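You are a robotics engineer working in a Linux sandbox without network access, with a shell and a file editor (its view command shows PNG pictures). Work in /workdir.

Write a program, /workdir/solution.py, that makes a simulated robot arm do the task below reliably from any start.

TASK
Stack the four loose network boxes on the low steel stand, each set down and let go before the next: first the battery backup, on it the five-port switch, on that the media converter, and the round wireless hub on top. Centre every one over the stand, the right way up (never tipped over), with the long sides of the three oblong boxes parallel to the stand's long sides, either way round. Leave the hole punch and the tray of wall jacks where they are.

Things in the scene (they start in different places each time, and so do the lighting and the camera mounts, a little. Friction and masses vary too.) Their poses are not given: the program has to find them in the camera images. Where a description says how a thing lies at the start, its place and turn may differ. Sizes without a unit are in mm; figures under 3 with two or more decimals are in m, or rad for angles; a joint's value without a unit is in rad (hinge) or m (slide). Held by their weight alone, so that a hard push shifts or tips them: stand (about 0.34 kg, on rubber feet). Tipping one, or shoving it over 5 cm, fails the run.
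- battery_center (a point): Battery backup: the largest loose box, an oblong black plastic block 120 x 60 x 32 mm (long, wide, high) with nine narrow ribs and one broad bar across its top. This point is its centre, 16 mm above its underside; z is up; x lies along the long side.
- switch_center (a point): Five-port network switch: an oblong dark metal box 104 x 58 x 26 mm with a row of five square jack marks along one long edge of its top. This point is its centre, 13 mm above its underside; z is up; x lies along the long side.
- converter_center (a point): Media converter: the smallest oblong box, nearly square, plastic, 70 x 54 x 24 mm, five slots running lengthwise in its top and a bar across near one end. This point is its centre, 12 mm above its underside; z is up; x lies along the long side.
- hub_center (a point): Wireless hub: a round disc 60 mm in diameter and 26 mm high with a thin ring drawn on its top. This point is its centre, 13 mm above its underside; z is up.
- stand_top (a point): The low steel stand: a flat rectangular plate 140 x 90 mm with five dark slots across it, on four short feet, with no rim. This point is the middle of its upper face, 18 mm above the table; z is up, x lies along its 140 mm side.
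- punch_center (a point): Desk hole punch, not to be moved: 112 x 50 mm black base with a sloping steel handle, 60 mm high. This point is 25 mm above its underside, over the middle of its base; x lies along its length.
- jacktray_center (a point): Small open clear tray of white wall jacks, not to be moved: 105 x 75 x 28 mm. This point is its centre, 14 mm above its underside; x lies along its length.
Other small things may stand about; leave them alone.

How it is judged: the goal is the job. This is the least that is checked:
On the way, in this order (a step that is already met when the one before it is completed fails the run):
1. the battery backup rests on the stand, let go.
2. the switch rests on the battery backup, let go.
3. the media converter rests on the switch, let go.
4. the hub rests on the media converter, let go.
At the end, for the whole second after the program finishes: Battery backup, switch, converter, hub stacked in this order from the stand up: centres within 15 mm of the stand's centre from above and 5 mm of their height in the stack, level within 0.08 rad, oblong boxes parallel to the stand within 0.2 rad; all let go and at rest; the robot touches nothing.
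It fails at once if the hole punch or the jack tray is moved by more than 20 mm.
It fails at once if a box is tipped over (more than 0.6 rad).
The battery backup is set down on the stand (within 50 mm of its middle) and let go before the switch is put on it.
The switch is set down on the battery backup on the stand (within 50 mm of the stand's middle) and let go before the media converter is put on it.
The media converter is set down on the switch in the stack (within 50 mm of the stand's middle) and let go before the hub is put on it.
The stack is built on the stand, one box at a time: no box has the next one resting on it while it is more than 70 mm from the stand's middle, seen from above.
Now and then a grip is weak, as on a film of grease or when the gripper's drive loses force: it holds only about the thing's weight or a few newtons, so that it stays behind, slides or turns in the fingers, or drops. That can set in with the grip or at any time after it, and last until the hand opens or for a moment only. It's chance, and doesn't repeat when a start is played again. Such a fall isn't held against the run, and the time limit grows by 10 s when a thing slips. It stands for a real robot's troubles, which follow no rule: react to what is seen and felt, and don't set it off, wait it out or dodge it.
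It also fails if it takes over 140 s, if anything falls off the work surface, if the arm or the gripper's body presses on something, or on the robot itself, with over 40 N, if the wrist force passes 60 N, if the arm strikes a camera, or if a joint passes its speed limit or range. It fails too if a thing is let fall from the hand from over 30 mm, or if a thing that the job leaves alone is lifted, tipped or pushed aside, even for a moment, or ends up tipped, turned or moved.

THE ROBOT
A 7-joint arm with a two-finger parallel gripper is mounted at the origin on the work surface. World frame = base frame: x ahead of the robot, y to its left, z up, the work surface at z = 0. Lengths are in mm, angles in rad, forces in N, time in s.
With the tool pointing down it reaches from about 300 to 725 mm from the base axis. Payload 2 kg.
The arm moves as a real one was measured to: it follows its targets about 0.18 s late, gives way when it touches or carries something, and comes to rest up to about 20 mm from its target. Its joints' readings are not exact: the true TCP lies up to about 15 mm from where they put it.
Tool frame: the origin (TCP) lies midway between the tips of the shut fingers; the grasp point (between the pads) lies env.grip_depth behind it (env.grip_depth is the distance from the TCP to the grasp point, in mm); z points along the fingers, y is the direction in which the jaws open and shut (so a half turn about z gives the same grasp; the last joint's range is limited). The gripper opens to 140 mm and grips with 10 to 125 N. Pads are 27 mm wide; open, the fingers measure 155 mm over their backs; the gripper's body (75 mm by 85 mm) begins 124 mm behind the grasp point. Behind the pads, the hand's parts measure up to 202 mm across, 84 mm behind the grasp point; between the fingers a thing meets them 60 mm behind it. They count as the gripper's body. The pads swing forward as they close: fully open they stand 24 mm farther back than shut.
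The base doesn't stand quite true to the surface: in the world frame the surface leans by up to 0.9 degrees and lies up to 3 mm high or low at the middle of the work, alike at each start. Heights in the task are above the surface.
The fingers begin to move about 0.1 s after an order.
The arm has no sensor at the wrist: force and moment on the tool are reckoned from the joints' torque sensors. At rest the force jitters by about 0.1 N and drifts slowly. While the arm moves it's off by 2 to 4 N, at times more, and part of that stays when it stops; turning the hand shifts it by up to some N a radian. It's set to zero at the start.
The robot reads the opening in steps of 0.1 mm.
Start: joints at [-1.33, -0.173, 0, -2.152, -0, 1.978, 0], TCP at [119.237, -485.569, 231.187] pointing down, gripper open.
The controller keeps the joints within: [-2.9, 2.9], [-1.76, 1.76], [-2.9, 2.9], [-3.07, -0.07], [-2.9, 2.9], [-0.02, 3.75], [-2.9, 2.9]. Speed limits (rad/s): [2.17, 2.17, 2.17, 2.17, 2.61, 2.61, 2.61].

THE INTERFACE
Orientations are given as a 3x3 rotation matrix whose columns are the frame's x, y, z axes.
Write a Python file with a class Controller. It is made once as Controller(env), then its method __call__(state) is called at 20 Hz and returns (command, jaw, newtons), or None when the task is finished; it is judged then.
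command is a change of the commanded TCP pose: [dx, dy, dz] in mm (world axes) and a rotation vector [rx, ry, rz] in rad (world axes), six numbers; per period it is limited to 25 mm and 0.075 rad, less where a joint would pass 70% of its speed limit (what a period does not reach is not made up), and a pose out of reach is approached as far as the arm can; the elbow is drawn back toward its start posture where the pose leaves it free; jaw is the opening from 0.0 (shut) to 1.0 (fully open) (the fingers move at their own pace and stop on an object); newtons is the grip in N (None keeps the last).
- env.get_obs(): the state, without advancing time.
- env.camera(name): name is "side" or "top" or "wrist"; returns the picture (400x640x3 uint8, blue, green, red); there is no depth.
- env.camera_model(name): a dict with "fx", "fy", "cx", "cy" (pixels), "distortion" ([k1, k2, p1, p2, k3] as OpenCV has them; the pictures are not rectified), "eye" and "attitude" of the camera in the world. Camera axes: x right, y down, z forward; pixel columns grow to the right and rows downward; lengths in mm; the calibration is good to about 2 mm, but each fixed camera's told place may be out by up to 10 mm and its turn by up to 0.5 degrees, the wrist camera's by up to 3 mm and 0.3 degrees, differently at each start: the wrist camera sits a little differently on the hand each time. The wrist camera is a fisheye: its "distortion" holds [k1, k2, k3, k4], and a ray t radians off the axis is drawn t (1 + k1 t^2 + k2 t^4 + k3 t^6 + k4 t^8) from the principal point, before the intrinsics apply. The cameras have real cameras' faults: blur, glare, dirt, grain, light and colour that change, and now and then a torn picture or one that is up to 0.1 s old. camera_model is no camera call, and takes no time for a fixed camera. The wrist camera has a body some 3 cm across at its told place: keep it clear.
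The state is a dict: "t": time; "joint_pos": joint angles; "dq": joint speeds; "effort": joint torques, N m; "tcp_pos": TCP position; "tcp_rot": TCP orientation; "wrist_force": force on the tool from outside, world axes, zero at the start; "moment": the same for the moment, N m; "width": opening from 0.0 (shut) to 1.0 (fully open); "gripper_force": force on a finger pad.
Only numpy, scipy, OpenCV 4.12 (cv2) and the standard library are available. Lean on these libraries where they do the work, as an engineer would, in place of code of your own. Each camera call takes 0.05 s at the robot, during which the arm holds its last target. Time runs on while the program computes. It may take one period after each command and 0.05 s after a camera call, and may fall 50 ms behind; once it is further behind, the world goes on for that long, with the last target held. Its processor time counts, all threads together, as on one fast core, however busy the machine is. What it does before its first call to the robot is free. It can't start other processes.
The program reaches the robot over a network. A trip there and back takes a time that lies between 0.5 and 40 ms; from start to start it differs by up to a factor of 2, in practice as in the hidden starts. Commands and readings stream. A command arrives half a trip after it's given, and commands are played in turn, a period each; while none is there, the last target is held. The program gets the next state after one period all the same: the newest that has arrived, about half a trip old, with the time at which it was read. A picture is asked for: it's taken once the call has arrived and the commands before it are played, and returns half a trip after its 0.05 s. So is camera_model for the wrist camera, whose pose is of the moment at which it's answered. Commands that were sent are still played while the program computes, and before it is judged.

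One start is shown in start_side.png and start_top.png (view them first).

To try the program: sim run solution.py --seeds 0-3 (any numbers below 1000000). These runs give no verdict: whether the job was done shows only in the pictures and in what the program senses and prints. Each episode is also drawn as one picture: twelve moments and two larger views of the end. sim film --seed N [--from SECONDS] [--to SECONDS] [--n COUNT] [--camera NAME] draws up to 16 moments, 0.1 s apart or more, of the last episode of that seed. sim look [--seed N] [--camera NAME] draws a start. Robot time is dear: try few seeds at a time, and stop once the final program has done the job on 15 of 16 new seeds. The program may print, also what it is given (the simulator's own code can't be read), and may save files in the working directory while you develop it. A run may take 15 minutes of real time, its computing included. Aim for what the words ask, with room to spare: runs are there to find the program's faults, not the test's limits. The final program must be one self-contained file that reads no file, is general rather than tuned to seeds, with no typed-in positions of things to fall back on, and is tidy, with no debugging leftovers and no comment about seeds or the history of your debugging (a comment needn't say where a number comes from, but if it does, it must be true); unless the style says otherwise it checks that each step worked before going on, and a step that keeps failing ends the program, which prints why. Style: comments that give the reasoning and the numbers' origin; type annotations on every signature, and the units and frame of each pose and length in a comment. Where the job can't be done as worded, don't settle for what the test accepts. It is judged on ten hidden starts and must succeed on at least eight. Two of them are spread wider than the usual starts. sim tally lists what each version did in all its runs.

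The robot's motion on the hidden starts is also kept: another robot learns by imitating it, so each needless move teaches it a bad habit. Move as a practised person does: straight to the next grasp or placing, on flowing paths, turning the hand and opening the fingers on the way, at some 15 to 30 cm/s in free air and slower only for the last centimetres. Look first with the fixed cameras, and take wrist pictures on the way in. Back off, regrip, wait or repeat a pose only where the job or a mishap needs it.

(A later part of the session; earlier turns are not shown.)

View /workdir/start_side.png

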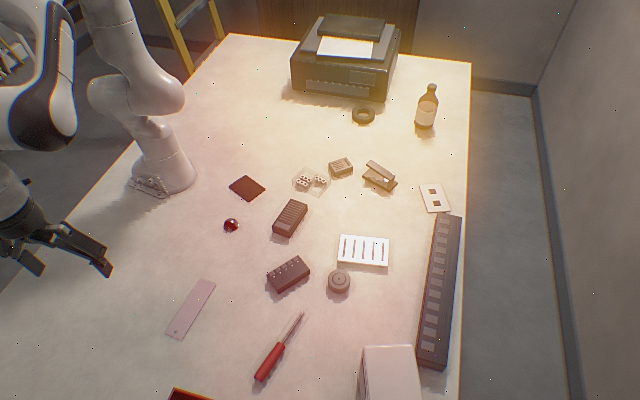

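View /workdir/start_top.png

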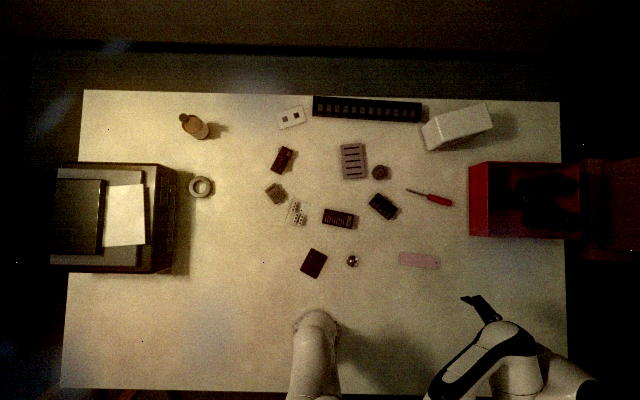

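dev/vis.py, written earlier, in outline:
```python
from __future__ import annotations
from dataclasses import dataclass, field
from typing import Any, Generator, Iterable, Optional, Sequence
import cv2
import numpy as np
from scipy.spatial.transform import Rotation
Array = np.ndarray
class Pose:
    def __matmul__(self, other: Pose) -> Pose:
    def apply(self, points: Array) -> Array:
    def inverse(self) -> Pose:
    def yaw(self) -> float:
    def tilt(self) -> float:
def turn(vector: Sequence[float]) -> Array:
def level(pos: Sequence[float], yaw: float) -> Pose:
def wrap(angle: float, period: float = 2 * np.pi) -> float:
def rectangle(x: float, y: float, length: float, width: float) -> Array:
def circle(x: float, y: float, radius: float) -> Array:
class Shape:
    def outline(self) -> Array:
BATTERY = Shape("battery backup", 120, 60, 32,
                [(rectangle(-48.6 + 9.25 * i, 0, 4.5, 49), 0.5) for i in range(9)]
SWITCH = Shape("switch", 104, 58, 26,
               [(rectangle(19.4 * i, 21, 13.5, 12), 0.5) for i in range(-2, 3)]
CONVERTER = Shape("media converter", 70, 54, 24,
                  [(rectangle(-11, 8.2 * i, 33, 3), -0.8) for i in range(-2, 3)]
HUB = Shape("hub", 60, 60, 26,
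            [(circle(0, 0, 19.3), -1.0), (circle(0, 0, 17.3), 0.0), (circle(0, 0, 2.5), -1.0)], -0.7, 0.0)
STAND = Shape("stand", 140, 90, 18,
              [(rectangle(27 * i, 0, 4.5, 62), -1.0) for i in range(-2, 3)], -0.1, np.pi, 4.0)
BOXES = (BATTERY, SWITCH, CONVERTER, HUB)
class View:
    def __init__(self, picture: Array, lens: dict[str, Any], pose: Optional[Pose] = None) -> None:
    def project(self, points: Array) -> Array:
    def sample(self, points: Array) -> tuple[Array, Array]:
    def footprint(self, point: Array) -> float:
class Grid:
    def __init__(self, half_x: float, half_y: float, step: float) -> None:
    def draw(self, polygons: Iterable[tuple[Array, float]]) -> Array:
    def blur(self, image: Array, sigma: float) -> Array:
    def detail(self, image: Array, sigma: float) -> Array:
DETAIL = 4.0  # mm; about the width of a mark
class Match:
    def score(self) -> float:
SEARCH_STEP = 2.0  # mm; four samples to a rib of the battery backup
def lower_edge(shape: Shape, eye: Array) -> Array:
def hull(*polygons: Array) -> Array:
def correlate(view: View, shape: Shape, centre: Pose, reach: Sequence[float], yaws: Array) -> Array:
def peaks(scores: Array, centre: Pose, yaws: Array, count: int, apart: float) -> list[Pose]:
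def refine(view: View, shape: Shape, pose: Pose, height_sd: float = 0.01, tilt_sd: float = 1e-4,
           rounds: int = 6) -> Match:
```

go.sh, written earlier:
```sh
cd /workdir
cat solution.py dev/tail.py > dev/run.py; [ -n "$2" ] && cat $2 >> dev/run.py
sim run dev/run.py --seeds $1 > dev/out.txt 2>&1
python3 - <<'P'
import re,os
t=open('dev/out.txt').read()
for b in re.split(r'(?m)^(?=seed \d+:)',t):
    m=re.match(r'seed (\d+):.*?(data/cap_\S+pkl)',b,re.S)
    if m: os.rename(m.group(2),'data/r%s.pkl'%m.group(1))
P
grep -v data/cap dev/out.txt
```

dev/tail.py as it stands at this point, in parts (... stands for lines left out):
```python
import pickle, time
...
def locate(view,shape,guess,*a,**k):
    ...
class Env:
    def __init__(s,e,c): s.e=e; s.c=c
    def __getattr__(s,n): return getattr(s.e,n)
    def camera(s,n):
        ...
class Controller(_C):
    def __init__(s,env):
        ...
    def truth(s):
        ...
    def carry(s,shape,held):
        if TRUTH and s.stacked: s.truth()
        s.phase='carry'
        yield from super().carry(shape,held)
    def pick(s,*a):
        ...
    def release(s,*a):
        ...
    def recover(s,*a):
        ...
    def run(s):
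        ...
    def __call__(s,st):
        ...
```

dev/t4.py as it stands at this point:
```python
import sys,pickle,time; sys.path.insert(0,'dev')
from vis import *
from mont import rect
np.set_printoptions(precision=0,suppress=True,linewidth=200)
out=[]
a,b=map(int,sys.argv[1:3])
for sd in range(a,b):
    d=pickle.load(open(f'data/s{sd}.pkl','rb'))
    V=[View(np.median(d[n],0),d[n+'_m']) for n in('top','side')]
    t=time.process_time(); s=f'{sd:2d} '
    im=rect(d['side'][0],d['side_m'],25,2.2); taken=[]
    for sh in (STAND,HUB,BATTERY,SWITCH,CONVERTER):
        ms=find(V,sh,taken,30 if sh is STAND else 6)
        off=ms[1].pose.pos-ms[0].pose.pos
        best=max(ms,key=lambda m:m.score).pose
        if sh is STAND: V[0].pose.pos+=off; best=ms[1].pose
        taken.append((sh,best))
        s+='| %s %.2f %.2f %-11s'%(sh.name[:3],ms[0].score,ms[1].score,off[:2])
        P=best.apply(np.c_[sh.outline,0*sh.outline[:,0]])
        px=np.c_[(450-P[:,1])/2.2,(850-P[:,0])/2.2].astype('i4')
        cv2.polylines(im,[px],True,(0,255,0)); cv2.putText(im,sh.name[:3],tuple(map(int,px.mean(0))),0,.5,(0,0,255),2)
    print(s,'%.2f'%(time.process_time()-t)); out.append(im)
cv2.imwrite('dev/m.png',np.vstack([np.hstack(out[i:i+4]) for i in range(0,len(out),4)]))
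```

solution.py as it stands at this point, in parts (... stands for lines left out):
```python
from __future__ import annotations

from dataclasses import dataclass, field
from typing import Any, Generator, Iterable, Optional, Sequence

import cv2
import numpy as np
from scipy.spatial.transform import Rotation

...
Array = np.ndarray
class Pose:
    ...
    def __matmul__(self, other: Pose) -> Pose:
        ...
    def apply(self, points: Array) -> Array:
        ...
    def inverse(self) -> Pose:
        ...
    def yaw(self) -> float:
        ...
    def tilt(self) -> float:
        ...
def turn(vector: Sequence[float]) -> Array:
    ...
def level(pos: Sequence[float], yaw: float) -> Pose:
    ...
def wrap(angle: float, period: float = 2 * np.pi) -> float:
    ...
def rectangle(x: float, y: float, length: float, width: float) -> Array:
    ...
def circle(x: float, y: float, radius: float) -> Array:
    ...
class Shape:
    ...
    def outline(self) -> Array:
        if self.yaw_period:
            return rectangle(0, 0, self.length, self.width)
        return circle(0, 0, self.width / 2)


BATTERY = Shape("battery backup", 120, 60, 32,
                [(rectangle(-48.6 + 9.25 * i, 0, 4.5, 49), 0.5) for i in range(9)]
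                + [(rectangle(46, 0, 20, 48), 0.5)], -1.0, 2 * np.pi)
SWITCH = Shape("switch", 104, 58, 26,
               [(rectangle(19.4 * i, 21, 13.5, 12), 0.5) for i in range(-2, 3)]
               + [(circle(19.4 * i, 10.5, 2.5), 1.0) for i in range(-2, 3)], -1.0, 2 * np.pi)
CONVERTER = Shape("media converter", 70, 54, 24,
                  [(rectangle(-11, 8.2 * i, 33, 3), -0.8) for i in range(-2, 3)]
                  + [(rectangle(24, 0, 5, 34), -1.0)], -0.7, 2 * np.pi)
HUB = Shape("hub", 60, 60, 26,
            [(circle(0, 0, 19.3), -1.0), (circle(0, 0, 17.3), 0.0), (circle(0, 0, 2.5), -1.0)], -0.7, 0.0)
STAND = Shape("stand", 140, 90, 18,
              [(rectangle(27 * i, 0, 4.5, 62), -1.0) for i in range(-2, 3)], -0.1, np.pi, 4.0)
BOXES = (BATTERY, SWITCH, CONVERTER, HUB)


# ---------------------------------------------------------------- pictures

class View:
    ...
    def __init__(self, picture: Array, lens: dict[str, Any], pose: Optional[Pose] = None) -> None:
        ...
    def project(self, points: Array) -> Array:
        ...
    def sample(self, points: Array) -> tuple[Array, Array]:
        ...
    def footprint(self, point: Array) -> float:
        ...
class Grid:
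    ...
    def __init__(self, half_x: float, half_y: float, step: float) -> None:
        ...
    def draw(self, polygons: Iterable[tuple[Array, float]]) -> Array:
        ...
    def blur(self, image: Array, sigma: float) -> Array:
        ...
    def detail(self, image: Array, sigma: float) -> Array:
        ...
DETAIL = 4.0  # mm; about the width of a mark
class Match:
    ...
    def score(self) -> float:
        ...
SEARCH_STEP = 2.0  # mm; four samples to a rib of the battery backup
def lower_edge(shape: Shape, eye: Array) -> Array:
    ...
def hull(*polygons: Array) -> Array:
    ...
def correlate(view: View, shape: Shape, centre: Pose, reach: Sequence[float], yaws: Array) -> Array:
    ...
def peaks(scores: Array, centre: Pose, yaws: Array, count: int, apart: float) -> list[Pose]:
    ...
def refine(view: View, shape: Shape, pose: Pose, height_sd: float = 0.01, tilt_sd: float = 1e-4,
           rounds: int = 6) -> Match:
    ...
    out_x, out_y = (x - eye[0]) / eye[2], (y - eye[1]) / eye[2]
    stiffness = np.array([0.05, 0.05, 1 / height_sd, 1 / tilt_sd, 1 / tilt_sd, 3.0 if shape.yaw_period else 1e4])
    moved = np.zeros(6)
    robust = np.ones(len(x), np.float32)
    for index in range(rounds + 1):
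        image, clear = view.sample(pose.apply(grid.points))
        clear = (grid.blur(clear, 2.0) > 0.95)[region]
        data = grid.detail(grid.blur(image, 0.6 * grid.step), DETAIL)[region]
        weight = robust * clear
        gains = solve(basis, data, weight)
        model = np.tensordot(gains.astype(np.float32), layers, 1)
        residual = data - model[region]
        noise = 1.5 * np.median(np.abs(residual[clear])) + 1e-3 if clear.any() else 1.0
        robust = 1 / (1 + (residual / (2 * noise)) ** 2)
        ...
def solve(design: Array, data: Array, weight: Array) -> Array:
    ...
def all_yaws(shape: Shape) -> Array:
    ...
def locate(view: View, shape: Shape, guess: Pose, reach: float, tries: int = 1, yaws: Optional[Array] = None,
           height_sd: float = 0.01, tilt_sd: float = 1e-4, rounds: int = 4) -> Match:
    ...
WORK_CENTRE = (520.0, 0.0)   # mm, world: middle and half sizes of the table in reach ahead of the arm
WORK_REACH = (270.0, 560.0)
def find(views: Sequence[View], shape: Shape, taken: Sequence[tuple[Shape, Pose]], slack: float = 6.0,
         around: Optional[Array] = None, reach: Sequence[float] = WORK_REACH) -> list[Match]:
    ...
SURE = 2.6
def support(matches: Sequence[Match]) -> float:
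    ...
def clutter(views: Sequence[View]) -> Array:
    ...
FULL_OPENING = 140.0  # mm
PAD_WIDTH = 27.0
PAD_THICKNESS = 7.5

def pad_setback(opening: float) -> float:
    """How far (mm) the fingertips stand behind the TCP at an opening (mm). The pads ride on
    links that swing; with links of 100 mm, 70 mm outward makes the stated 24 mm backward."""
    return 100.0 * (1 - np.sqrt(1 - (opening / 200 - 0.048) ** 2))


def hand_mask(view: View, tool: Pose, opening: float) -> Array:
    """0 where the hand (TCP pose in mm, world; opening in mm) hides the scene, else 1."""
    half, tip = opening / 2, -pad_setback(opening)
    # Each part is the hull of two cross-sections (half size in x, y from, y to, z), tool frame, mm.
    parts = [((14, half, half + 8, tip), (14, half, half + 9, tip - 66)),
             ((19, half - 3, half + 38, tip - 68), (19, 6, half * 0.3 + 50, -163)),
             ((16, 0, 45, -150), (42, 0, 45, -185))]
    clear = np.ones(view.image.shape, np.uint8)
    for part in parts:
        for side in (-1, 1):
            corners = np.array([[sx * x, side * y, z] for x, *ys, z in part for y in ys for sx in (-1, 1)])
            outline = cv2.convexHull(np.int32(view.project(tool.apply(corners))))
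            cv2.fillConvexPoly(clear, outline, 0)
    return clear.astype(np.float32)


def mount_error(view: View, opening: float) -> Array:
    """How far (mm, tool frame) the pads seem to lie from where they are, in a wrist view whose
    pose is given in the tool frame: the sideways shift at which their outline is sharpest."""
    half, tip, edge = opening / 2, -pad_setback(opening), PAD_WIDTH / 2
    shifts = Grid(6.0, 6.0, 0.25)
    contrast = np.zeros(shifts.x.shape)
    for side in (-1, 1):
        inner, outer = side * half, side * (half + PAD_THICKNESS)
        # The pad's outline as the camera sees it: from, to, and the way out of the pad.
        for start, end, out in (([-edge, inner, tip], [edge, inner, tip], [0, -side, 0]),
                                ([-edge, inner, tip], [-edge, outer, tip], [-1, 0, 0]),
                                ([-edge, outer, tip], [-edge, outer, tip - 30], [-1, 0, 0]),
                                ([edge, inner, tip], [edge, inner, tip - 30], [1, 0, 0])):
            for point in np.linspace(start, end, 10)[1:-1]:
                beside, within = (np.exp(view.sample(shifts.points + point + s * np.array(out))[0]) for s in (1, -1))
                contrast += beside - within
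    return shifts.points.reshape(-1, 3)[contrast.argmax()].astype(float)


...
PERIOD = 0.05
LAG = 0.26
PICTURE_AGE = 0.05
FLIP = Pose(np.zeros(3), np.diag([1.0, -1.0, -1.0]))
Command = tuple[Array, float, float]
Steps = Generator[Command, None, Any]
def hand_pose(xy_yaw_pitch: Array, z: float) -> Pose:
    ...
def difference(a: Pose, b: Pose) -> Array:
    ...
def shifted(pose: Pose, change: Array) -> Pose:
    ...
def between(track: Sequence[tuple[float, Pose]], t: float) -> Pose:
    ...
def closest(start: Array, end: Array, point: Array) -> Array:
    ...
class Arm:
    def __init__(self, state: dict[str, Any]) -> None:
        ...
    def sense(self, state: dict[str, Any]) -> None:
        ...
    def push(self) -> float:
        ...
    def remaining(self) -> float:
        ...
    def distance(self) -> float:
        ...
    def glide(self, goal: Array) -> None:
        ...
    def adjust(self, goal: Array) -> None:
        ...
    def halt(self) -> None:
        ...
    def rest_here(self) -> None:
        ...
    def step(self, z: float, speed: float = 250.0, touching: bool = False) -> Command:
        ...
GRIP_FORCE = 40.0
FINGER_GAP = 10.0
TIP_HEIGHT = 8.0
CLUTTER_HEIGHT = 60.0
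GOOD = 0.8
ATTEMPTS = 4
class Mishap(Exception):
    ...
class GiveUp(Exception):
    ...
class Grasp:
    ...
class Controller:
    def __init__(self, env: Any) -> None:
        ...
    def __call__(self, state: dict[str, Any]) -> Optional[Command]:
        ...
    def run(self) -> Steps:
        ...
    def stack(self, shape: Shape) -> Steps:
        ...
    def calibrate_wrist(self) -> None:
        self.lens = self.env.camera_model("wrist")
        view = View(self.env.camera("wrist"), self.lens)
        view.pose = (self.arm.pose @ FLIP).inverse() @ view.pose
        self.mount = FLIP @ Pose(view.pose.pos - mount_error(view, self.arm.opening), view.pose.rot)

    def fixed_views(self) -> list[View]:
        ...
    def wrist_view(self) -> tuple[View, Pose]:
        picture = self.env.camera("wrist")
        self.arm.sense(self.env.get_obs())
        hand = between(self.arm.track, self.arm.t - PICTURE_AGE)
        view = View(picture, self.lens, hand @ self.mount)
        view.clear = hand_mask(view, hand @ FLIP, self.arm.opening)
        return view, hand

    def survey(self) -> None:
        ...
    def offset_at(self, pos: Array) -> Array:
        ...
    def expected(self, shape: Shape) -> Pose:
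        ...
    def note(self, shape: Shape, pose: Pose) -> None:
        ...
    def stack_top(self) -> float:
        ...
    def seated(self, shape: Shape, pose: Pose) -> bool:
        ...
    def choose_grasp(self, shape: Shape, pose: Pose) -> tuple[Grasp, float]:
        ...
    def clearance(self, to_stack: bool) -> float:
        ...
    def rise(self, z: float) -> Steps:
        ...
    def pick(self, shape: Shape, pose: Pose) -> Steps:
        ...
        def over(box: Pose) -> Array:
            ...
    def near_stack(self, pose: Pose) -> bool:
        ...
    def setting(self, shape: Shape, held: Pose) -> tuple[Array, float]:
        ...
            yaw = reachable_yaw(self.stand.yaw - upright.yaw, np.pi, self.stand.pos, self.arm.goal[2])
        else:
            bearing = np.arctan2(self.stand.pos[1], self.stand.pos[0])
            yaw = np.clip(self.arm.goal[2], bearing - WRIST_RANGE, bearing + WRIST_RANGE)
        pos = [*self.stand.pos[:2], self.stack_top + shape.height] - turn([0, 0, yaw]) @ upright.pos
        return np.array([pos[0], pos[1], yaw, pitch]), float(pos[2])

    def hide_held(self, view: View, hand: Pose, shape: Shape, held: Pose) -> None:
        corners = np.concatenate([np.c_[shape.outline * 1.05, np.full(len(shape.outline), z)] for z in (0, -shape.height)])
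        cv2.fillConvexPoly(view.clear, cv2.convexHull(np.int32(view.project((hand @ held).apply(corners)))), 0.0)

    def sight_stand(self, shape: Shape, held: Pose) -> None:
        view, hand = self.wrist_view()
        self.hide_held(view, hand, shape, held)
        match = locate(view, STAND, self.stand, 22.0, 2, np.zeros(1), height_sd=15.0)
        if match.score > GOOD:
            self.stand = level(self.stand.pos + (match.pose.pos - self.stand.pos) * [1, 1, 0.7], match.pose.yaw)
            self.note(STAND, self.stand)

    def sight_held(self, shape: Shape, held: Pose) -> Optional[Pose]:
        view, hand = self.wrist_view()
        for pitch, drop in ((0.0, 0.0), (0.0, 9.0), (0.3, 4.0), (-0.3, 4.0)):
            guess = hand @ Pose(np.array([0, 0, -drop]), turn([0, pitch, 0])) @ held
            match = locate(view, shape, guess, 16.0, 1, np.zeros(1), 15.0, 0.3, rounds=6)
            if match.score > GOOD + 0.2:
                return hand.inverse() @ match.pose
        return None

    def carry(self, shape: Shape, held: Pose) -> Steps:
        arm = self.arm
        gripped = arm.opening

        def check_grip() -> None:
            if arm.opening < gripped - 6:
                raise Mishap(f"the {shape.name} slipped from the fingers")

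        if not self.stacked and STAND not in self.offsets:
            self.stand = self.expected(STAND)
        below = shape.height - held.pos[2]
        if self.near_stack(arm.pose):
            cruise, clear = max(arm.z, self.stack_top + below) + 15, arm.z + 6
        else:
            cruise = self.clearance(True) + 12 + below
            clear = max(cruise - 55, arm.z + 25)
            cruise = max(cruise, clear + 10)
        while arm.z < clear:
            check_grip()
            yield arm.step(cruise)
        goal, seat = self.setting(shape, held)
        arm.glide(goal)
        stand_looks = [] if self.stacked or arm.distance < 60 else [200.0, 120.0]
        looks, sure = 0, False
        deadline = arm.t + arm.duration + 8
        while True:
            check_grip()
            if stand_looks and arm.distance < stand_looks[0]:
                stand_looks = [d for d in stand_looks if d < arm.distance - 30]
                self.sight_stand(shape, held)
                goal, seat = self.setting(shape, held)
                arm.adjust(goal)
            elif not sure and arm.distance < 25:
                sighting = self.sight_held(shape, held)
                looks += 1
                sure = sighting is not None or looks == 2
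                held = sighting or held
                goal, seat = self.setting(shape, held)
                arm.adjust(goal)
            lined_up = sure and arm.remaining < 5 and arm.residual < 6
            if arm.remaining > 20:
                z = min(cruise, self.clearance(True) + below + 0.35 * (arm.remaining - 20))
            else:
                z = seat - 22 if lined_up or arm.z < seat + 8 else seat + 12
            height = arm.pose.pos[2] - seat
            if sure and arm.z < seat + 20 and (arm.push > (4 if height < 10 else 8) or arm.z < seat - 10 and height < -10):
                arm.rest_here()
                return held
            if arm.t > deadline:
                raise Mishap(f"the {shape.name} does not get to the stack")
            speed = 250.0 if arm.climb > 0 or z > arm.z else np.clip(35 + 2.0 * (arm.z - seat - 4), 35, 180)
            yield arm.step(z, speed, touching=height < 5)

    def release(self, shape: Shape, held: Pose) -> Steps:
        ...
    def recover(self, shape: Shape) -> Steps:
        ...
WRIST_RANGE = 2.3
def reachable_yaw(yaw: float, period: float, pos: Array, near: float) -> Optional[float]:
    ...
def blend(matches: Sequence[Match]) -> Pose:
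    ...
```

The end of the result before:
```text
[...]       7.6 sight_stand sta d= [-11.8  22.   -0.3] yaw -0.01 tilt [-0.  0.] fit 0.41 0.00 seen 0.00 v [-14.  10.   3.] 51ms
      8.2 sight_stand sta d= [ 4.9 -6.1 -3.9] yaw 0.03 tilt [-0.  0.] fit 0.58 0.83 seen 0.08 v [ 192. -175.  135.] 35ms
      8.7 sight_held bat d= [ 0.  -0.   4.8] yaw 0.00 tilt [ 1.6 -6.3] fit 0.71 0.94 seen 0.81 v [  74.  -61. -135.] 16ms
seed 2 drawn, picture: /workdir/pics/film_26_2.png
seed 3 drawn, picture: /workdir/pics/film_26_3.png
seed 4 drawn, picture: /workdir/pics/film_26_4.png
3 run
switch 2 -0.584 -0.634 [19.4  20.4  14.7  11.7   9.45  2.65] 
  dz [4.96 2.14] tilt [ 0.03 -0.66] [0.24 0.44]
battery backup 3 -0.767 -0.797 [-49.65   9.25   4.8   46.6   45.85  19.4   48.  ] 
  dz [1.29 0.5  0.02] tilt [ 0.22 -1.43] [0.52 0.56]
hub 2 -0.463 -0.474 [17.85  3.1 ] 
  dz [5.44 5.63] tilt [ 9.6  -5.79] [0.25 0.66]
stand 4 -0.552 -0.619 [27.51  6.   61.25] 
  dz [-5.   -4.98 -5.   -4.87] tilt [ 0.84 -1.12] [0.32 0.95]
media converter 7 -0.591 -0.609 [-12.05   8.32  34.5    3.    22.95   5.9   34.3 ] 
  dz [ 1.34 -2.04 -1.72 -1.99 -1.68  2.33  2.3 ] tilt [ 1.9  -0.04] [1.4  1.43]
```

```bash
cd /workdir; sed -i 's/        yield from super().carry(shape,held)/        return (yield from super().carry(shape,held))/' dev/tail.py
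python3 - <<'E'
s=open('solution.py').read()
s=s.replace("rectangle(-48.6 + 9.25 * i, 0, 4.5, 49)","rectangle(-49.6 + 9.25 * i, 0, 4.8, 47)").replace("rectangle(46, 0, 20, 48)","rectangle(45.8, 0, 19.4, 48)")
s=s.replace("rectangle(19.4 * i, 21, 13.5, 12)","rectangle(19.4 * i, 20.4, 14.5, 11.7)").replace("circle(19.4 * i, 10.5, 2.5)","circle(19.4 * i, 9.5, 2.6)")
s=s.replace("rectangle(-11, 8.2 * i, 33, 3)","rectangle(-12, 8.3 * i, 34.5, 3)").replace("rectangle(24, 0, 5, 34)","rectangle(23, 0, 5.8, 34.3)")
s=s.replace("circle(0, 0, 19.3)","circle(0, 0, 19.0)").replace("circle(0, 0, 17.3)","circle(0, 0, 17.0)").replace("circle(0, 0, 2.5), -1.0","circle(0, 0, 3.0), -1.0")
s=s.replace("rectangle(27 * i, 0, 4.5, 62)","rectangle(27.5 * i, 0, 5.5, 61.5)")
s=s.replace('''        data = grid.detail(grid.blur(image, 0.6 * grid.step), DETAIL)[region]''','''        image = np.exp(image - image.mean())  # blur spreads an edge evenly in brightness, not in its log
        data = grid.detail(grid.blur(image, 0.6 * grid.step), DETAIL)[region]''')
a=s.index("    def hide_held("); b=s.index("    def sight_held(")
s=s[:a]+'''    def stand_in_view(self, shape: Shape, held: Pose) -> bool:
        """Whether a wrist picture taken now would show most of the stand past the hand and its box."""
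        hand = shifted(self.arm.pose, np.r_[self.arm.velocity[:2] * 0.1, np.zeros(4)])
        view = replace(self.blank, pose=hand @ self.mount)
        view.clear = hand_mask(view, hand, self.arm.opening, box_corners(shape, hand @ held))
        return bool(view.sample(self.stand.apply(Grid(60, 30, 15).points))[1].mean() > 0.7)

    def sight_stand(self, shape: Shape, held: Pose) -> bool:
        view, hand = self.wrist_view()
        view.clear = hand_mask(view, hand, self.arm.opening, box_corners(shape, hand @ held))
        match = locate(view, STAND, self.stand, 26.0, 2, np.zeros(1), height_sd=15.0)
        if match.score < GOOD:
            return False
        change = (match.pose.pos - self.stand.pos) * [1, 1, 0.5]
        ahead = np.r_[self.arm.velocity[:2], 0.0] / (np.linalg.norm(self.arm.velocity[:2]) + 1e-6)
        doubtful = max(change @ ahead - 6.0, 0.0)
        self.stand = level(self.stand.pos + change - doubtful * ahead, match.pose.yaw)
        self.note(STAND, self.stand)
        return doubtful == 0.0

'''+s[b:]
s=s.replace('''        stand_looks = [] if self.stacked or arm.distance < 60 else [200.0, 120.0]
''','''        stand_looks = 0 if self.stacked else 3
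''').replace('''            if stand_looks and arm.distance < stand_looks[0]:
                stand_looks = [d for d in stand_looks if d < arm.distance - 30]
                self.sight_stand(shape, held)
''','''            if stand_looks and arm.distance < 180 and self.stand_in_view(shape, held):
                stand_looks = 0 if self.sight_stand(shape, held) else stand_looks - 1
''')
s=s.replace('''def hand_mask(view: View, tool: Pose, opening: float) -> Array:''','''def box_corners(shape: Shape, pose: Pose) -> Array:
    """The corners (mm, world) of a thing whose top face is at pose (mm, world)."""
    outline = shape.outline
    return pose.apply(np.concatenate([np.c_[outline, np.full(len(outline), z)] for z in (0, -shape.height)]))


def hand_mask(view: View, hand: Pose, opening: float, load: Optional[Array] = None) -> Array:''')
a=s.index("    clear = np.ones(view.image.shape, np.uint8)"); b=s.index("def mount_error")
s=s[:a]+'''    solids = [(hand @ FLIP).apply(np.array([[sx * x, side * y, z] for x, *ys, z in part for y in ys for sx in (-1, 1)]))
              for part in parts for side in (-1, 1)]
    clear = np.ones(view.image.shape, np.float32)
    for corners in solids + ([] if load is None else [load]):
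        cv2.fillConvexPoly(clear, cv2.convexHull(np.int32(view.project(corners))), 0.0)
    return clear


'''+s[b:]
s=s.replace("hand_mask(view, hand @ FLIP, self.arm.opening)","hand_mask(view, hand, self.arm.opening)")
s=s.replace("        view = replace(self.blank, pose=hand @ self.mount)\n","        view = copy(self.first_view)\n        view.pose = hand @ self.mount\n")
s=s.replace("        self.mount = FLIP @","        self.first_view = view\n        self.mount = FLIP @")
s=s.replace("from dataclasses import dataclass, field","from copy import copy\nfrom dataclasses import dataclass")
open('solution.py','w').write(s)
E
sed -i 's/^from vis import \*/sys.path.insert(0,"."); from solution import */' dev/t4.py
sed -i 's/; V.image=pic.mean(2).*//; s/; V.image=im.mean(2).astype(.f4.)\/im.mean()//' dev/cal.py
cat > dev/truth.py <<'E'
import sys,pickle,glob; sys.path.insert(0,'.')
from solution import *
np.set_printoptions(precision=1,suppress=True,linewidth=220)
for sd in sys.argv[1:]:
    L=pickle.load(open(f'data/r{sd}.pkl','rb')); out=f'{sd:>4} '
    st=[]
    for i,n in enumerate(('top','side')):
        f=[x for x in L['fixed'] if x[0]==n][:3]; v=View(np.median([x[1] for x in f],0),f[0][2])
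        g=Pose(*L['seen']['stand']); g.pos=g.pos-L['reg'][i]
        st.append(locate(v,STAND,g,10,2).pose)
    for k,views in dict(L['truth']).items():
        sh=BOXES[k-1]; h=18+sum(b.height for b in BOXES[:k]); R=[]
        for (p,m),s in zip(views,st):
            v=View(p,m); g=level([*s.pos[:2],h],s.yaw)
            r=max((locate(v,sh,level(g.pos,g.yaw+a),20,2) for a in(0,np.pi)),key=lambda m:m.score)
            if r.score>.85: R.append(np.r_[(r.pose.pos-g.pos)[:2],100*wrap(r.pose.yaw-g.yaw,np.pi)])
        e=np.mean(R,0) if R else np.full(3,np.nan)
        out+='| %s %4.1f %-18s%d'%(sh.name[:3],np.hypot(*e[:2]),e,len(R))
    print(out)
E
OMP_NUM_THREADS=1 python3 dev/t4.py 0 20 & bash dev/go.sh 2-5; wait; python3 dev/truth.py 2 3 4 5
```

```text
 0 | sta 1.42 1.42 [-10.  -2.]| hub 1.10 1.38 [1. 1.]    | bat 1.39 0.55 [-2. -2.]  | swi 1.08 0.31 [-2.  1.]  | med 1.17 1.13 [-2. -1.]   2.07
 1 | sta 1.27 1.23 [ 11. -27.]| hub 1.32 0.93 [1. 0.]    | bat 1.45 1.15 [-1.  4.]  | swi 1.14 1.19 [-1.  2.]  | med 1.18 1.11 [1. 2.]     1.88
 2 | sta 1.25 1.23 [-1. -0.]  | hub 1.38 1.26 [-0.  1.]  | bat 0.96 1.00 [ 2. -4.]  | swi 0.98 0.79 [ 0. -0.]  | med 0.82 1.23 [2. 5.]     2.04
 3 | sta 1.48 1.02 [ 5. -1.]  | hub 1.24 0.97 [ 3. -6.]  | bat 1.39 1.05 [-1.  5.]  | swi 1.15 1.17 [-1.  8.]  | med 1.29 0.94 [ 2. -7.]   1.81
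 4 | sta 1.38 1.23 [ 1. -6.]  | hub 0.89 0.78 [-2.  0.]  | bat 1.13 0.99 [-2.  0.]  | swi 1.17 1.08 [ 3. -2.]  | med 1.13 0.98 [ 4. -1.]   1.98
 5 | sta 1.38 1.48 [2. 0.]    | hub 1.25 1.40 [-3. -1.]  | bat 1.25 0.44 [-1. -2.]  | swi 1.36 0.33 [-2. -7.]  | med 1.30 1.21 [-1. -2.]   2.10
 6 | sta 1.47 1.52 [ 5. 14.]  | hub 0.44 1.28 [ 1. -5.]  | bat 1.03 0.32 [  7. -10.]| swi 1.15 1.21 [ 2. -4.]  | med 0.47 1.16 [-0. -4.]   1.96
 7 | sta 1.43 1.28 [-2.  1.]  | hub 1.39 1.16 [-1.  2.]  | bat 1.13 1.08 [2. 1.]    | swi 1.15 1.12 [-2.  3.]  | med 1.20 1.08 [-0.  1.]   1.85
 8 | sta 1.38 1.43 [-2. -2.]  | hub 0.25 1.28 [-11.   3.]| bat 0.33 1.23 [ 4. -5.]  | swi 0.35 1.13 [5. 2.]    | med 0.43 1.07 [6. 4.]     2.00
 9 | sta 1.39 1.38 [-13.  -2.]| hub 1.17 1.23 [-5. -0.]  | bat 0.65 0.45 [-8.  1.]  | swi 1.17 0.56 [-2.  0.]  | med 1.20 1.38 [1. 0.]     2.04
10 | sta 1.46 1.56 [-4. 11.]  | hub 1.12 1.45 [0. 2.]    | bat 1.21 1.31 [ 2. -0.]  | swi 1.27 1.13 [ 3. -1.]  | med 0.98 1.15 [-2.  3.]   1.94
11 | sta 1.42 1.41 [12.  3.]  | hub 1.33 1.35 [ 1. -3.]  | bat 1.53 1.23 [-0. -2.]  | swi 1.37 0.99 [-2.  0.]  | med 1.11 1.22 [-2. -2.]   1.90
12 | sta 1.42 1.41 [-12.  -5.]| hub 1.11 1.19 [3. 1.]    | bat 1.21 1.28 [ 8. -0.]  | swi 1.20 1.11 [-1. -2.]  | med 1.22 1.13 [3. 0.]     1.87
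13 | sta 1.48 1.50 [-15.  -4.]| hub 1.29 1.44 [-2.  2.]  | bat 0.57 1.16 [ 0. -3.]  | swi 1.08 0.80 [-1.  0.]  | med 1.10 0.96 [-0.  2.]   2.19
14 | sta 1.51 1.38 [  2. -15.]| hub 1.22 1.21 [-1. -3.]  | bat 1.20 0.98 [ 2. -2.]  | swi 1.17 1.02 [ 2. -8.]  | med 1.16 1.04 [ 3. -8.]   2.38
15 | sta 1.37 1.32 [-2. -3.]  | hub 1.31 1.30 [ 1. -2.]  | bat 1.46 1.11 [2. 0.]    | swi 1.33 1.04 [ 3. -6.]  | med 1.38 1.08 [ 2. -3.]   2.03
16 | sta 1.23 0.86 [ 8. -2.]  | hub 1.31 1.32 [ 2. -1.]  | bat 1.21 1.05 [ 2. -3.]  | swi 1.14 1.09 [ 2. -3.]  | med 1.04 1.32 [3. 2.]     2.19
17 | sta 1.45 1.39 [  5. -14.]| hub 1.18 1.21 [-0.  2.]  | bat 1.43 1.28 [1. 1.]    | swi 1.21 1.11 [ 1. -2.]  | med 1.14 0.84 [0. 2.]     2.07
18 | sta 1.26 1.34 [-3.  7.]  | hub 1.16 1.31 [ 0. -2.]  | bat 1.38 1.13 [-2.  2.]  | swi 1.27 1.25 [-1. -5.]  | med 1.15 1.25 [ 1. -1.]   2.19
19 | sta 1.38 1.24 [ -2. -12.]| hub 1.32 1.32 [-1. -1.]  | bat 1.05 1.38 [-0. -3.]  | swi 0.69 1.07 [-0. -0.]  | med 1.36 1.35 [-1.  0.]   1.91
seed 2: ran (36.15 s, 2.28 s of it while the program computed)
  peaks (forces smoothed over 0.04 s; joint_speed as a share of its limit): {'wrist_N': 11.54, 'joint_speed': 0.6}
  printed:
      6.3 pick bat d= [-1.5 -1.3 -6.2] yaw 0.03 tilt [ 0. -0.] fit 0.57 0.87 seen 0.89 v [ 80. 192. -97.] 31ms
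      7.0 pick bat d= [ 0.9 -0.6 -2.2] yaw -0.01 tilt [ 0. -0.] fit 0.68 0.96 seen 1.00 v [  18.   62. -117.] 35ms
      9.3 sight_stand sta d= [ 4.8 -4.2  4.6] yaw 0.02 tilt [0. 0.] fit 0.48 0.84 seen 1.00 v [ 188. -235.    6.] 31ms
      9.4 sight_stand sta d= [-1.8  0.1  1.6] yaw 0.00 tilt [-0.  0.] fit 0.51 0.89 seen 0.94 v [ 178. -175.  -26.] 47ms
      10.1 sight_held bat d= [0.9 1.4 2.3] yaw -0.00 tilt [0.3 1.3] fit 0.68 0.94 seen 0.81 v [ 135. -161.  -78.] 23ms
      11.4 release bat d= [-0.8 -0.2 -0.7] yaw 0.00 tilt [0. 0.] fit 0.67 0.94 seen 0.94 v [ 8. -0. 17.] 31ms
      12.9 pick swi d= [-4.3 -0.9 -0.6] yaw 0.00 tilt [-0.  0.] fit 0.42 0.72 seen 0.97 v [-127.   -4. -118.] 28ms
      16.9 sight_held swi d= [ 1.4 -1.1  0.8] yaw 0.01 tilt [ 0.1 -2.3] fit 0.60 0.94 seen 0.71 v [ 79. -13. -37.] 15ms
      17.9 release swi d= [-2.3  0.5 -0.7] yaw 0.01 tilt [-0. -0.] fit 0.58 0.91 seen 0.88 v [26.  5. 24.] 29ms
      19.9 pick med d= [-3.5 -3.1 -5. ] yaw 0.02 tilt [-0.  0.] fit 0.56 0.96 seen 1.00 v [ -32.  -21. -103.] 20ms
      23.1 sight_held med d= [-1.2  0.6  2.1] yaw -0.01 tilt [-0.8  5. ] fit 0.67 0.94 seen 0.76 v [107. 102. -76.] 11ms
      24.1 release med d= [-0.   2.1 -5.9] yaw 0.02 tilt [0. 0.] fit 0.60 0.94 seen 0.95 v [12. -4. 11.] 20ms
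      25.6 pick hub d= [ 0.  -0.8  0.2] yaw -0.00 tilt [0. 0.] fit 0.51 0.94 seen 1.00 v [ -31.   46. -175.] 19ms
      28.6 sight_held hub d= [0.2 0.9 3.9] yaw -0.00 tilt [2.3 3.8] fit 0.72 0.95 seen 0.70 v [  33. -110.  -55.] 11ms
      29.4 release hub d= [-0.2  2.1 -7.3] yaw 0.00 tilt [0. 0.] fit 0.62 0.92 seen 0.94 v [17. -7. 16.] 16ms
      29.7 pick hub d= [ 0.4 -0.   0.6] yaw -0.00 tilt [0. 0.] fit 0.63 0.94 seen 0.91 v [26. -6. 27.] 16ms
      31.4 sight_held hub d= [-0.2 -1.2  5.3] yaw -0.00 tilt [1.4 4.6] fit 0.70 0.95 seen 0.73 v [-0. -0.  0.] 15ms
      32.5 release hub d= [ 0.1  1.9 -5.3] yaw -0.00 tilt [0. 0.] fit 0.61 0.93 seen 0.96 v [ 13. -10.   5.] 16ms
    All four boxes are stacked.
    t 33.175 {'bat': array([-0.6, -1.9, -5.9]), 'sta': array([ 2.2, -5.7, -2.8]), 'swi': array([-3.6, -4.5, -4.9]), 'med': array([-4.4, -7.6, -7.7]), 'hub': array([-0.8, -4.7, -4.8])}
seed 3: ran (31.97 s, 1.16 s of it while the program computed)
  peaks (forces smoothed over 0.04 s; joint_speed as a share of its limit): {'wrist_N': 13.13, 'joint_speed': 0.54}
  printed:
      3.8 pick bat d= [ 2.8 -2.  -3.6] yaw 0.01 tilt [-0.  0.] fit 0.71 0.97 seen 1.00 v [ 207.  112. -106.] 30ms
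      4.3 pick bat d= [-0.9 -1.  -0.4] yaw -0.00 tilt [-0.  0.] fit 0.74 0.97 seen 1.00 v [  68.   41. -125.] 31ms
      6.5 sight_stand sta d= [-3.9  4.9 -1.6] yaw 0.03 tilt [-0. -0.] fit 0.53 0.88 seen 1.00 v [-99. 339.  55.] 40ms
      7.2 sight_held bat d= [-0.1  1.   4.8] yaw 0.00 tilt [-0.4 -0.9] fit 0.71 0.97 seen 0.79 v [-28. 129. -77.] 23ms
      8.3 release bat d= [-3.9 -0.5 -2.2] yaw -0.00 tilt [-0.  0.] fit 0.74 0.98 seen 0.92 v [44.  5. 25.] 34ms
      10.7 pick swi d= [ 0.9 -0.8  5.9] yaw 0.02 tilt [0. 0.] fit 0.62 0.90 seen 0.88 v [  11.  -40. -120.] 29ms
      14.1 sight_held swi d= [0.9 0.9 2.1] yaw -0.00 tilt [-0.4  2. ] fit 0.60 0.87 seen 0.70 v [-16. 107. -53.] 15ms
      15.2 release swi d= [-1.1 -0.2 -1.7] yaw 0.00 tilt [ 0. -0.] fit 0.54 0.86 seen 0.87 v [17.  3. 11.] 27ms
      17.1 pick med d= [ 9.3  9.5 -2.7] yaw -0.00 tilt [-0. -0.] fit 0.53 0.96 seen 0.96 v [  24.   86. -139.] 19ms
      17.7 pick med d= [-0.1  0.9 -1.6] yaw 0.01 tilt [-0.  0.] fit 0.60 0.97 seen 0.96 v [13. 20.  3.] 23ms
      20.8 sight_held med d= [-0.5  8.3  5.1] yaw -0.03 tilt [ 0.9 -6.8] fit 0.31 0.75 seen 0.69 v [ -69. -113.  -58.] 11ms
      22.3 release med d= [-1.8 -8.  -1.3] yaw -0.01 tilt [-0. -0.] fit 0.43 0.89 seen 0.91 v [10. -0.  7.] 22ms
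      24.2 pick hub d= [0.5 1.2 3.1] yaw -0.00 tilt [-0.  0.] fit 0.50 0.95 seen 1.00 v [   9.   84. -159.] 23ms
      27.3 sight_held hub d= [0.2 1.3 2.5] yaw -0.00 tilt [2.8 1.2] fit 0.65 0.95 seen 0.73 v [ -31. -118.  -42.] 11ms
      28.6 release hub d= [ 0.4  0.6 -1.4] yaw 0.00 tilt [0. 0.] fit 0.66 0.97 seen 0.95 v [ 0. -3. -0.] 15ms
    All four boxes are stacked.
    t 29.2833 {'bat': array([ 1.9, -3. , -2.8]), 'sta': array([-2.1,  2. , -3.6]), 'swi': array([ 2.2, -3.1,  1.2]), 'med': array([ 8.6, 10.5, -5.8]), 'hub': array([ 5.8,  8.1, -2.6])}
seed 4: ran (34.38 s, 1.9 s of it while the program computed)
  peaks (forces smoothed over 0.04 s; joint_speed as a share of its limit): {'wrist_N': 19.72, 'joint_speed': 0.5}
  printed:
      6.0 pick bat d= [ 12.2   4.1 -11.2] yaw 0.03 tilt [-0. -0.] fit 0.80 0.97 seen 1.00 v [ 67. 204. -82.] 32ms
      6.7 pick bat d= [-0.1 -2.5 -1.7] yaw 0.00 tilt [-0. -0.] fit 0.73 0.94 seen 1.00 v [  30.   60. -125.] 35ms
      9.2 sight_held bat d= [-1.3  1.9  4.6] yaw 0.01 tilt [-1.1 -1.3] fit 0.70 0.94 seen 0.82 v [ 116.  -78. -110.] 19ms
      10.4 release bat d= [-1.9 -0.5 -1.2] yaw -0.00 tilt [-0.  0.] fit 0.63 0.94 seen 0.94 v [20.  6. 17.] 36ms
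      12.2 pick swi d= [-0.7 -6.3  4.3] yaw 0.03 tilt [-0.  0.] fit 0.62 0.90 seen 0.85 v [  19.  -21. -145.] 30ms
      12.8 pick swi d= [-0.3  0.2  1.7] yaw 0.00 tilt [-0. -0.] fit 0.60 0.87 seen 0.91 v [  9. -28.   9.] 47ms
      16.5 sight_held swi d= [-1.   0.6  2.1] yaw 0.01 tilt [0.1 0. ] fit 0.76 0.96 seen 0.68 v [-11.  69. -59.] 27ms
      17.6 release swi d= [-0.4 -0.1 -1.1] yaw 0.00 tilt [0. 0.] fit 0.65 0.97 seen 0.85 v [11. -3.  6.] 38ms
      20.3 pick med d= [ 0.1 -1.3 -1.1] yaw 0.02 tilt [ 0. -0.] fit 0.54 0.96 seen 1.00 v [  12.  -69. -132.] 20ms
      24.2 sight_held med d= [-1.4 -6.5 -3.6] yaw -0.05 tilt [-8.3  1.9] fit 0.37 0.76 seen 0.82 v [ 19. 109. -82.] 11ms
      25.4 release med d= [-1.4  8.2 -1. ] yaw 0.05 tilt [-0.  0.] fit 0.56 0.90 seen 0.95 v [ 8. -9.  3.] 22ms
      26.7 pick hub d= [0.7 0.9 3. ] yaw 0.00 tilt [-0.  0.] fit 0.54 0.91 seen 1.00 v [-154.  -49. -169.] 16ms
      29.9 sight_held hub d= [-0.1  0.9  2.2] yaw -0.00 tilt [2.5 3.7] fit 0.65 0.92 seen 0.72 v [ 144.   24. -131.] 11ms
      30.7 release hub d= [ 0.6  3.  -3. ] yaw 0.00 tilt [-0.  0.] fit 0.50 0.87 seen 0.94 v [ -4. -17.  -8.] 15ms
    All four boxes are stacked.
    t 31.3833 {'bat': array([12.1,  1.6, -9.1]), 'swi': array([11.1, -4.5, -4.8]), 'med': array([11.4, -5. , -6.1]), 'hub': array([12.6,  1.1, -6.1])}
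seed 5: ran (31.86 s, 1.89 s of it while the program computed)
  peaks (forces smoothed over 0.04 s; joint_speed as a share of its limit): {'wrist_N': 12.09, 'joint_speed': 0.67}
  printed:
      5.7 pick bat d= [ 8.7 -1.8 -8.3] yaw 0.02 tilt [0. 0.] fit 0.73 0.96 seen 0.81 v [143. 183. -97.] 31ms
      6.3 pick bat d= [-0.4 -2.2 -0.8] yaw 0.00 tilt [-0.  0.] fit 0.79 0.97 seen 0.92 v [  44.   52. -115.] 31ms
      9.3 sight_held bat d= [-0.7 -0.4  1.2] yaw 0.01 tilt [-0.6 -0.9] fit 0.79 0.95 seen 0.71 v [  51. -109. -112.] 19ms
      10.5 release bat d= [-0.6  0.   0.6] yaw 0.00 tilt [0. 0.] fit 0.72 0.95 seen 0.84 v [2. 0. 4.] 31ms
      12.3 pick swi d= [-1.2 -1.3  2.7] yaw 0.03 tilt [-0.  0.] fit 0.66 0.89 seen 0.96 v [ -69.   49. -127.] 27ms
      15.7 sight_held swi d= [-1.  -0.8  2.8] yaw -0.01 tilt [-0.7 -1.5] fit 0.71 0.96 seen 0.68 v [108. -82. -79.] 19ms
      16.8 release swi d= [-0.7  0.8 -1.3] yaw -0.01 tilt [ 0. -0.] fit 0.66 0.96 seen 0.85 v [13. -4. 13.] 28ms
      18.1 pick med d= [-1.1 -4.4  0.1] yaw 0.03 tilt [-0. -0.] fit 0.54 0.96 seen 1.00 v [-111.  -47. -175.] 21ms
      21.5 sight_held med d= [-0.2 -0.3  5.6] yaw -0.00 tilt [-2.3 -2. ] fit 0.62 0.95 seen 0.70 v [111.  59. -90.] 17ms
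      22.6 release med d= [-0.4  0.4 -2.6] yaw -0.01 tilt [ 0. -0.] fit 0.61 0.96 seen 0.92 v [ 7. -4.  8.] 24ms
      24.0 pick hub d= [ 1.6 -0.9  6.3] yaw 0.00 tilt [-0.  0.] fit 0.48 0.91 seen 1.00 v [-171.   54. -215.] 16ms
      27.5 sight_held hub d= [-0.4 -0.3  0.2] yaw -0.00 tilt [-0.2  0.2] fit 0.65 0.97 seen 0.72 v [ 169.  -23. -115.] 15ms
      28.3 release hub d= [0.1 0.1 0.8] yaw 0.00 tilt [-0.  0.] fit 0.56 0.95 seen 0.94 v [ -6.   1. -18.] 19ms
    All four boxes are stacked.
    t 28.9667 {'bat': array([ 8.2, -4.1, -6.4]), 'swi': array([ 7. , -5.4, -4.5]), 'med': array([ 6.4, -9.3, -5.1]), 'hub': array([ 8.6, -7.7, -0.7])}
seed 2 drawn, picture: /workdir/pics/film_30_2.png
seed 3 drawn, picture: /workdir/pics/film_30_3.png
seed 4 drawn, picture: /workdir/pics/film_30_4.png
seed 5 drawn, picture: /workdir/pics/film_30_5.png
4 run
   2 | bat  nan [nan nan nan]     0| swi  nan [nan nan nan]     0| med  nan [nan nan nan]     0| hub  4.9 [ 3.   3.9 -0. ]  2
   3 | bat  5.3 [-4.2 -3.2  3.2]  1| swi  8.7 [-8.3 -2.3  1.3]  1| med  9.1 [-5.5 -7.3 -0.7]  1| hub  5.0 [-5.  -0.6 -0. ]  1
   4 | bat  5.0 [ 1.8  4.7 -3.8]  1| swi  nan [nan nan nan]     0| med  nan [nan nan nan]     0| hub  nan [nan nan nan]     0
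   5 | bat  6.1 [ 5.4  2.9 -1.7]  2| swi  9.1 [ 5.4  7.4 -2.2]  2| med  2.2 [ 2.1 -0.7 -2.4]  1| hub  7.6 [7.3 2.4 0. ]     1
```

View /workdir/pics/film_30_4.png

```bash
cd /workdir; cat > dev/show.py <<'E'
import sys,pickle,glob; sys.path.insert(0,'.')
from solution import *
SH={s.name:s for s in BOXES+(STAND,)}; o=[]
for a in sys.argv[1:]:
    sd,t0,t1=a.split(':'); L=pickle.load(open(f'data/r{sd}.pkl','rb'))
    for t,fn,n,pic,cam,g,p,sc,clear,v in L['fits']:
        if float(t0)<=t<=float(t1) and fn!='find':
            V=View(pic,L['lens'],Pose(*cam)); P=Pose(*p); sh=SH[n]; k=2.5
            c=np.clip(V.project(P.pos).astype(int)-[80,80],0,[480,240]); 
            im=pic.astype('f4'); im=(np.clip(im/np.percentile(im,95),0,1)**.7*255).astype('u1')
            im[clear==0]=im[clear==0]//2+np.array([60,0,0],'u1')
            im=cv2.resize(im[c[1]:c[1]+160,c[0]:c[0]+160],None,fx=k,fy=k,interpolation=cv2.INTER_CUBIC)
            for q in [sh.outline,sh.marks[-1][0]]:
                cv2.polylines(im,[np.int32((V.project(P.apply(np.c_[q,0*q[:,0]]))-c+.5)*k)],True,(0,255,0))
            cv2.putText(im,'%s %.1f %s %.2f'%(sd,t,fn,sc),(3,15),0,.5,(0,0,255)); o.append(im)
while len(o)%4: o.append(o[0]*0)
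cv2.imwrite('dev/m.png',np.vstack([np.hstack(o[i:i+4]) for i in range(0,len(o),4)]))
E
python3 dev/show.py 3:17.5:23 4:20:26 2:28:30 4:9:11 5:10:11
```

View /workdir/dev/m.png

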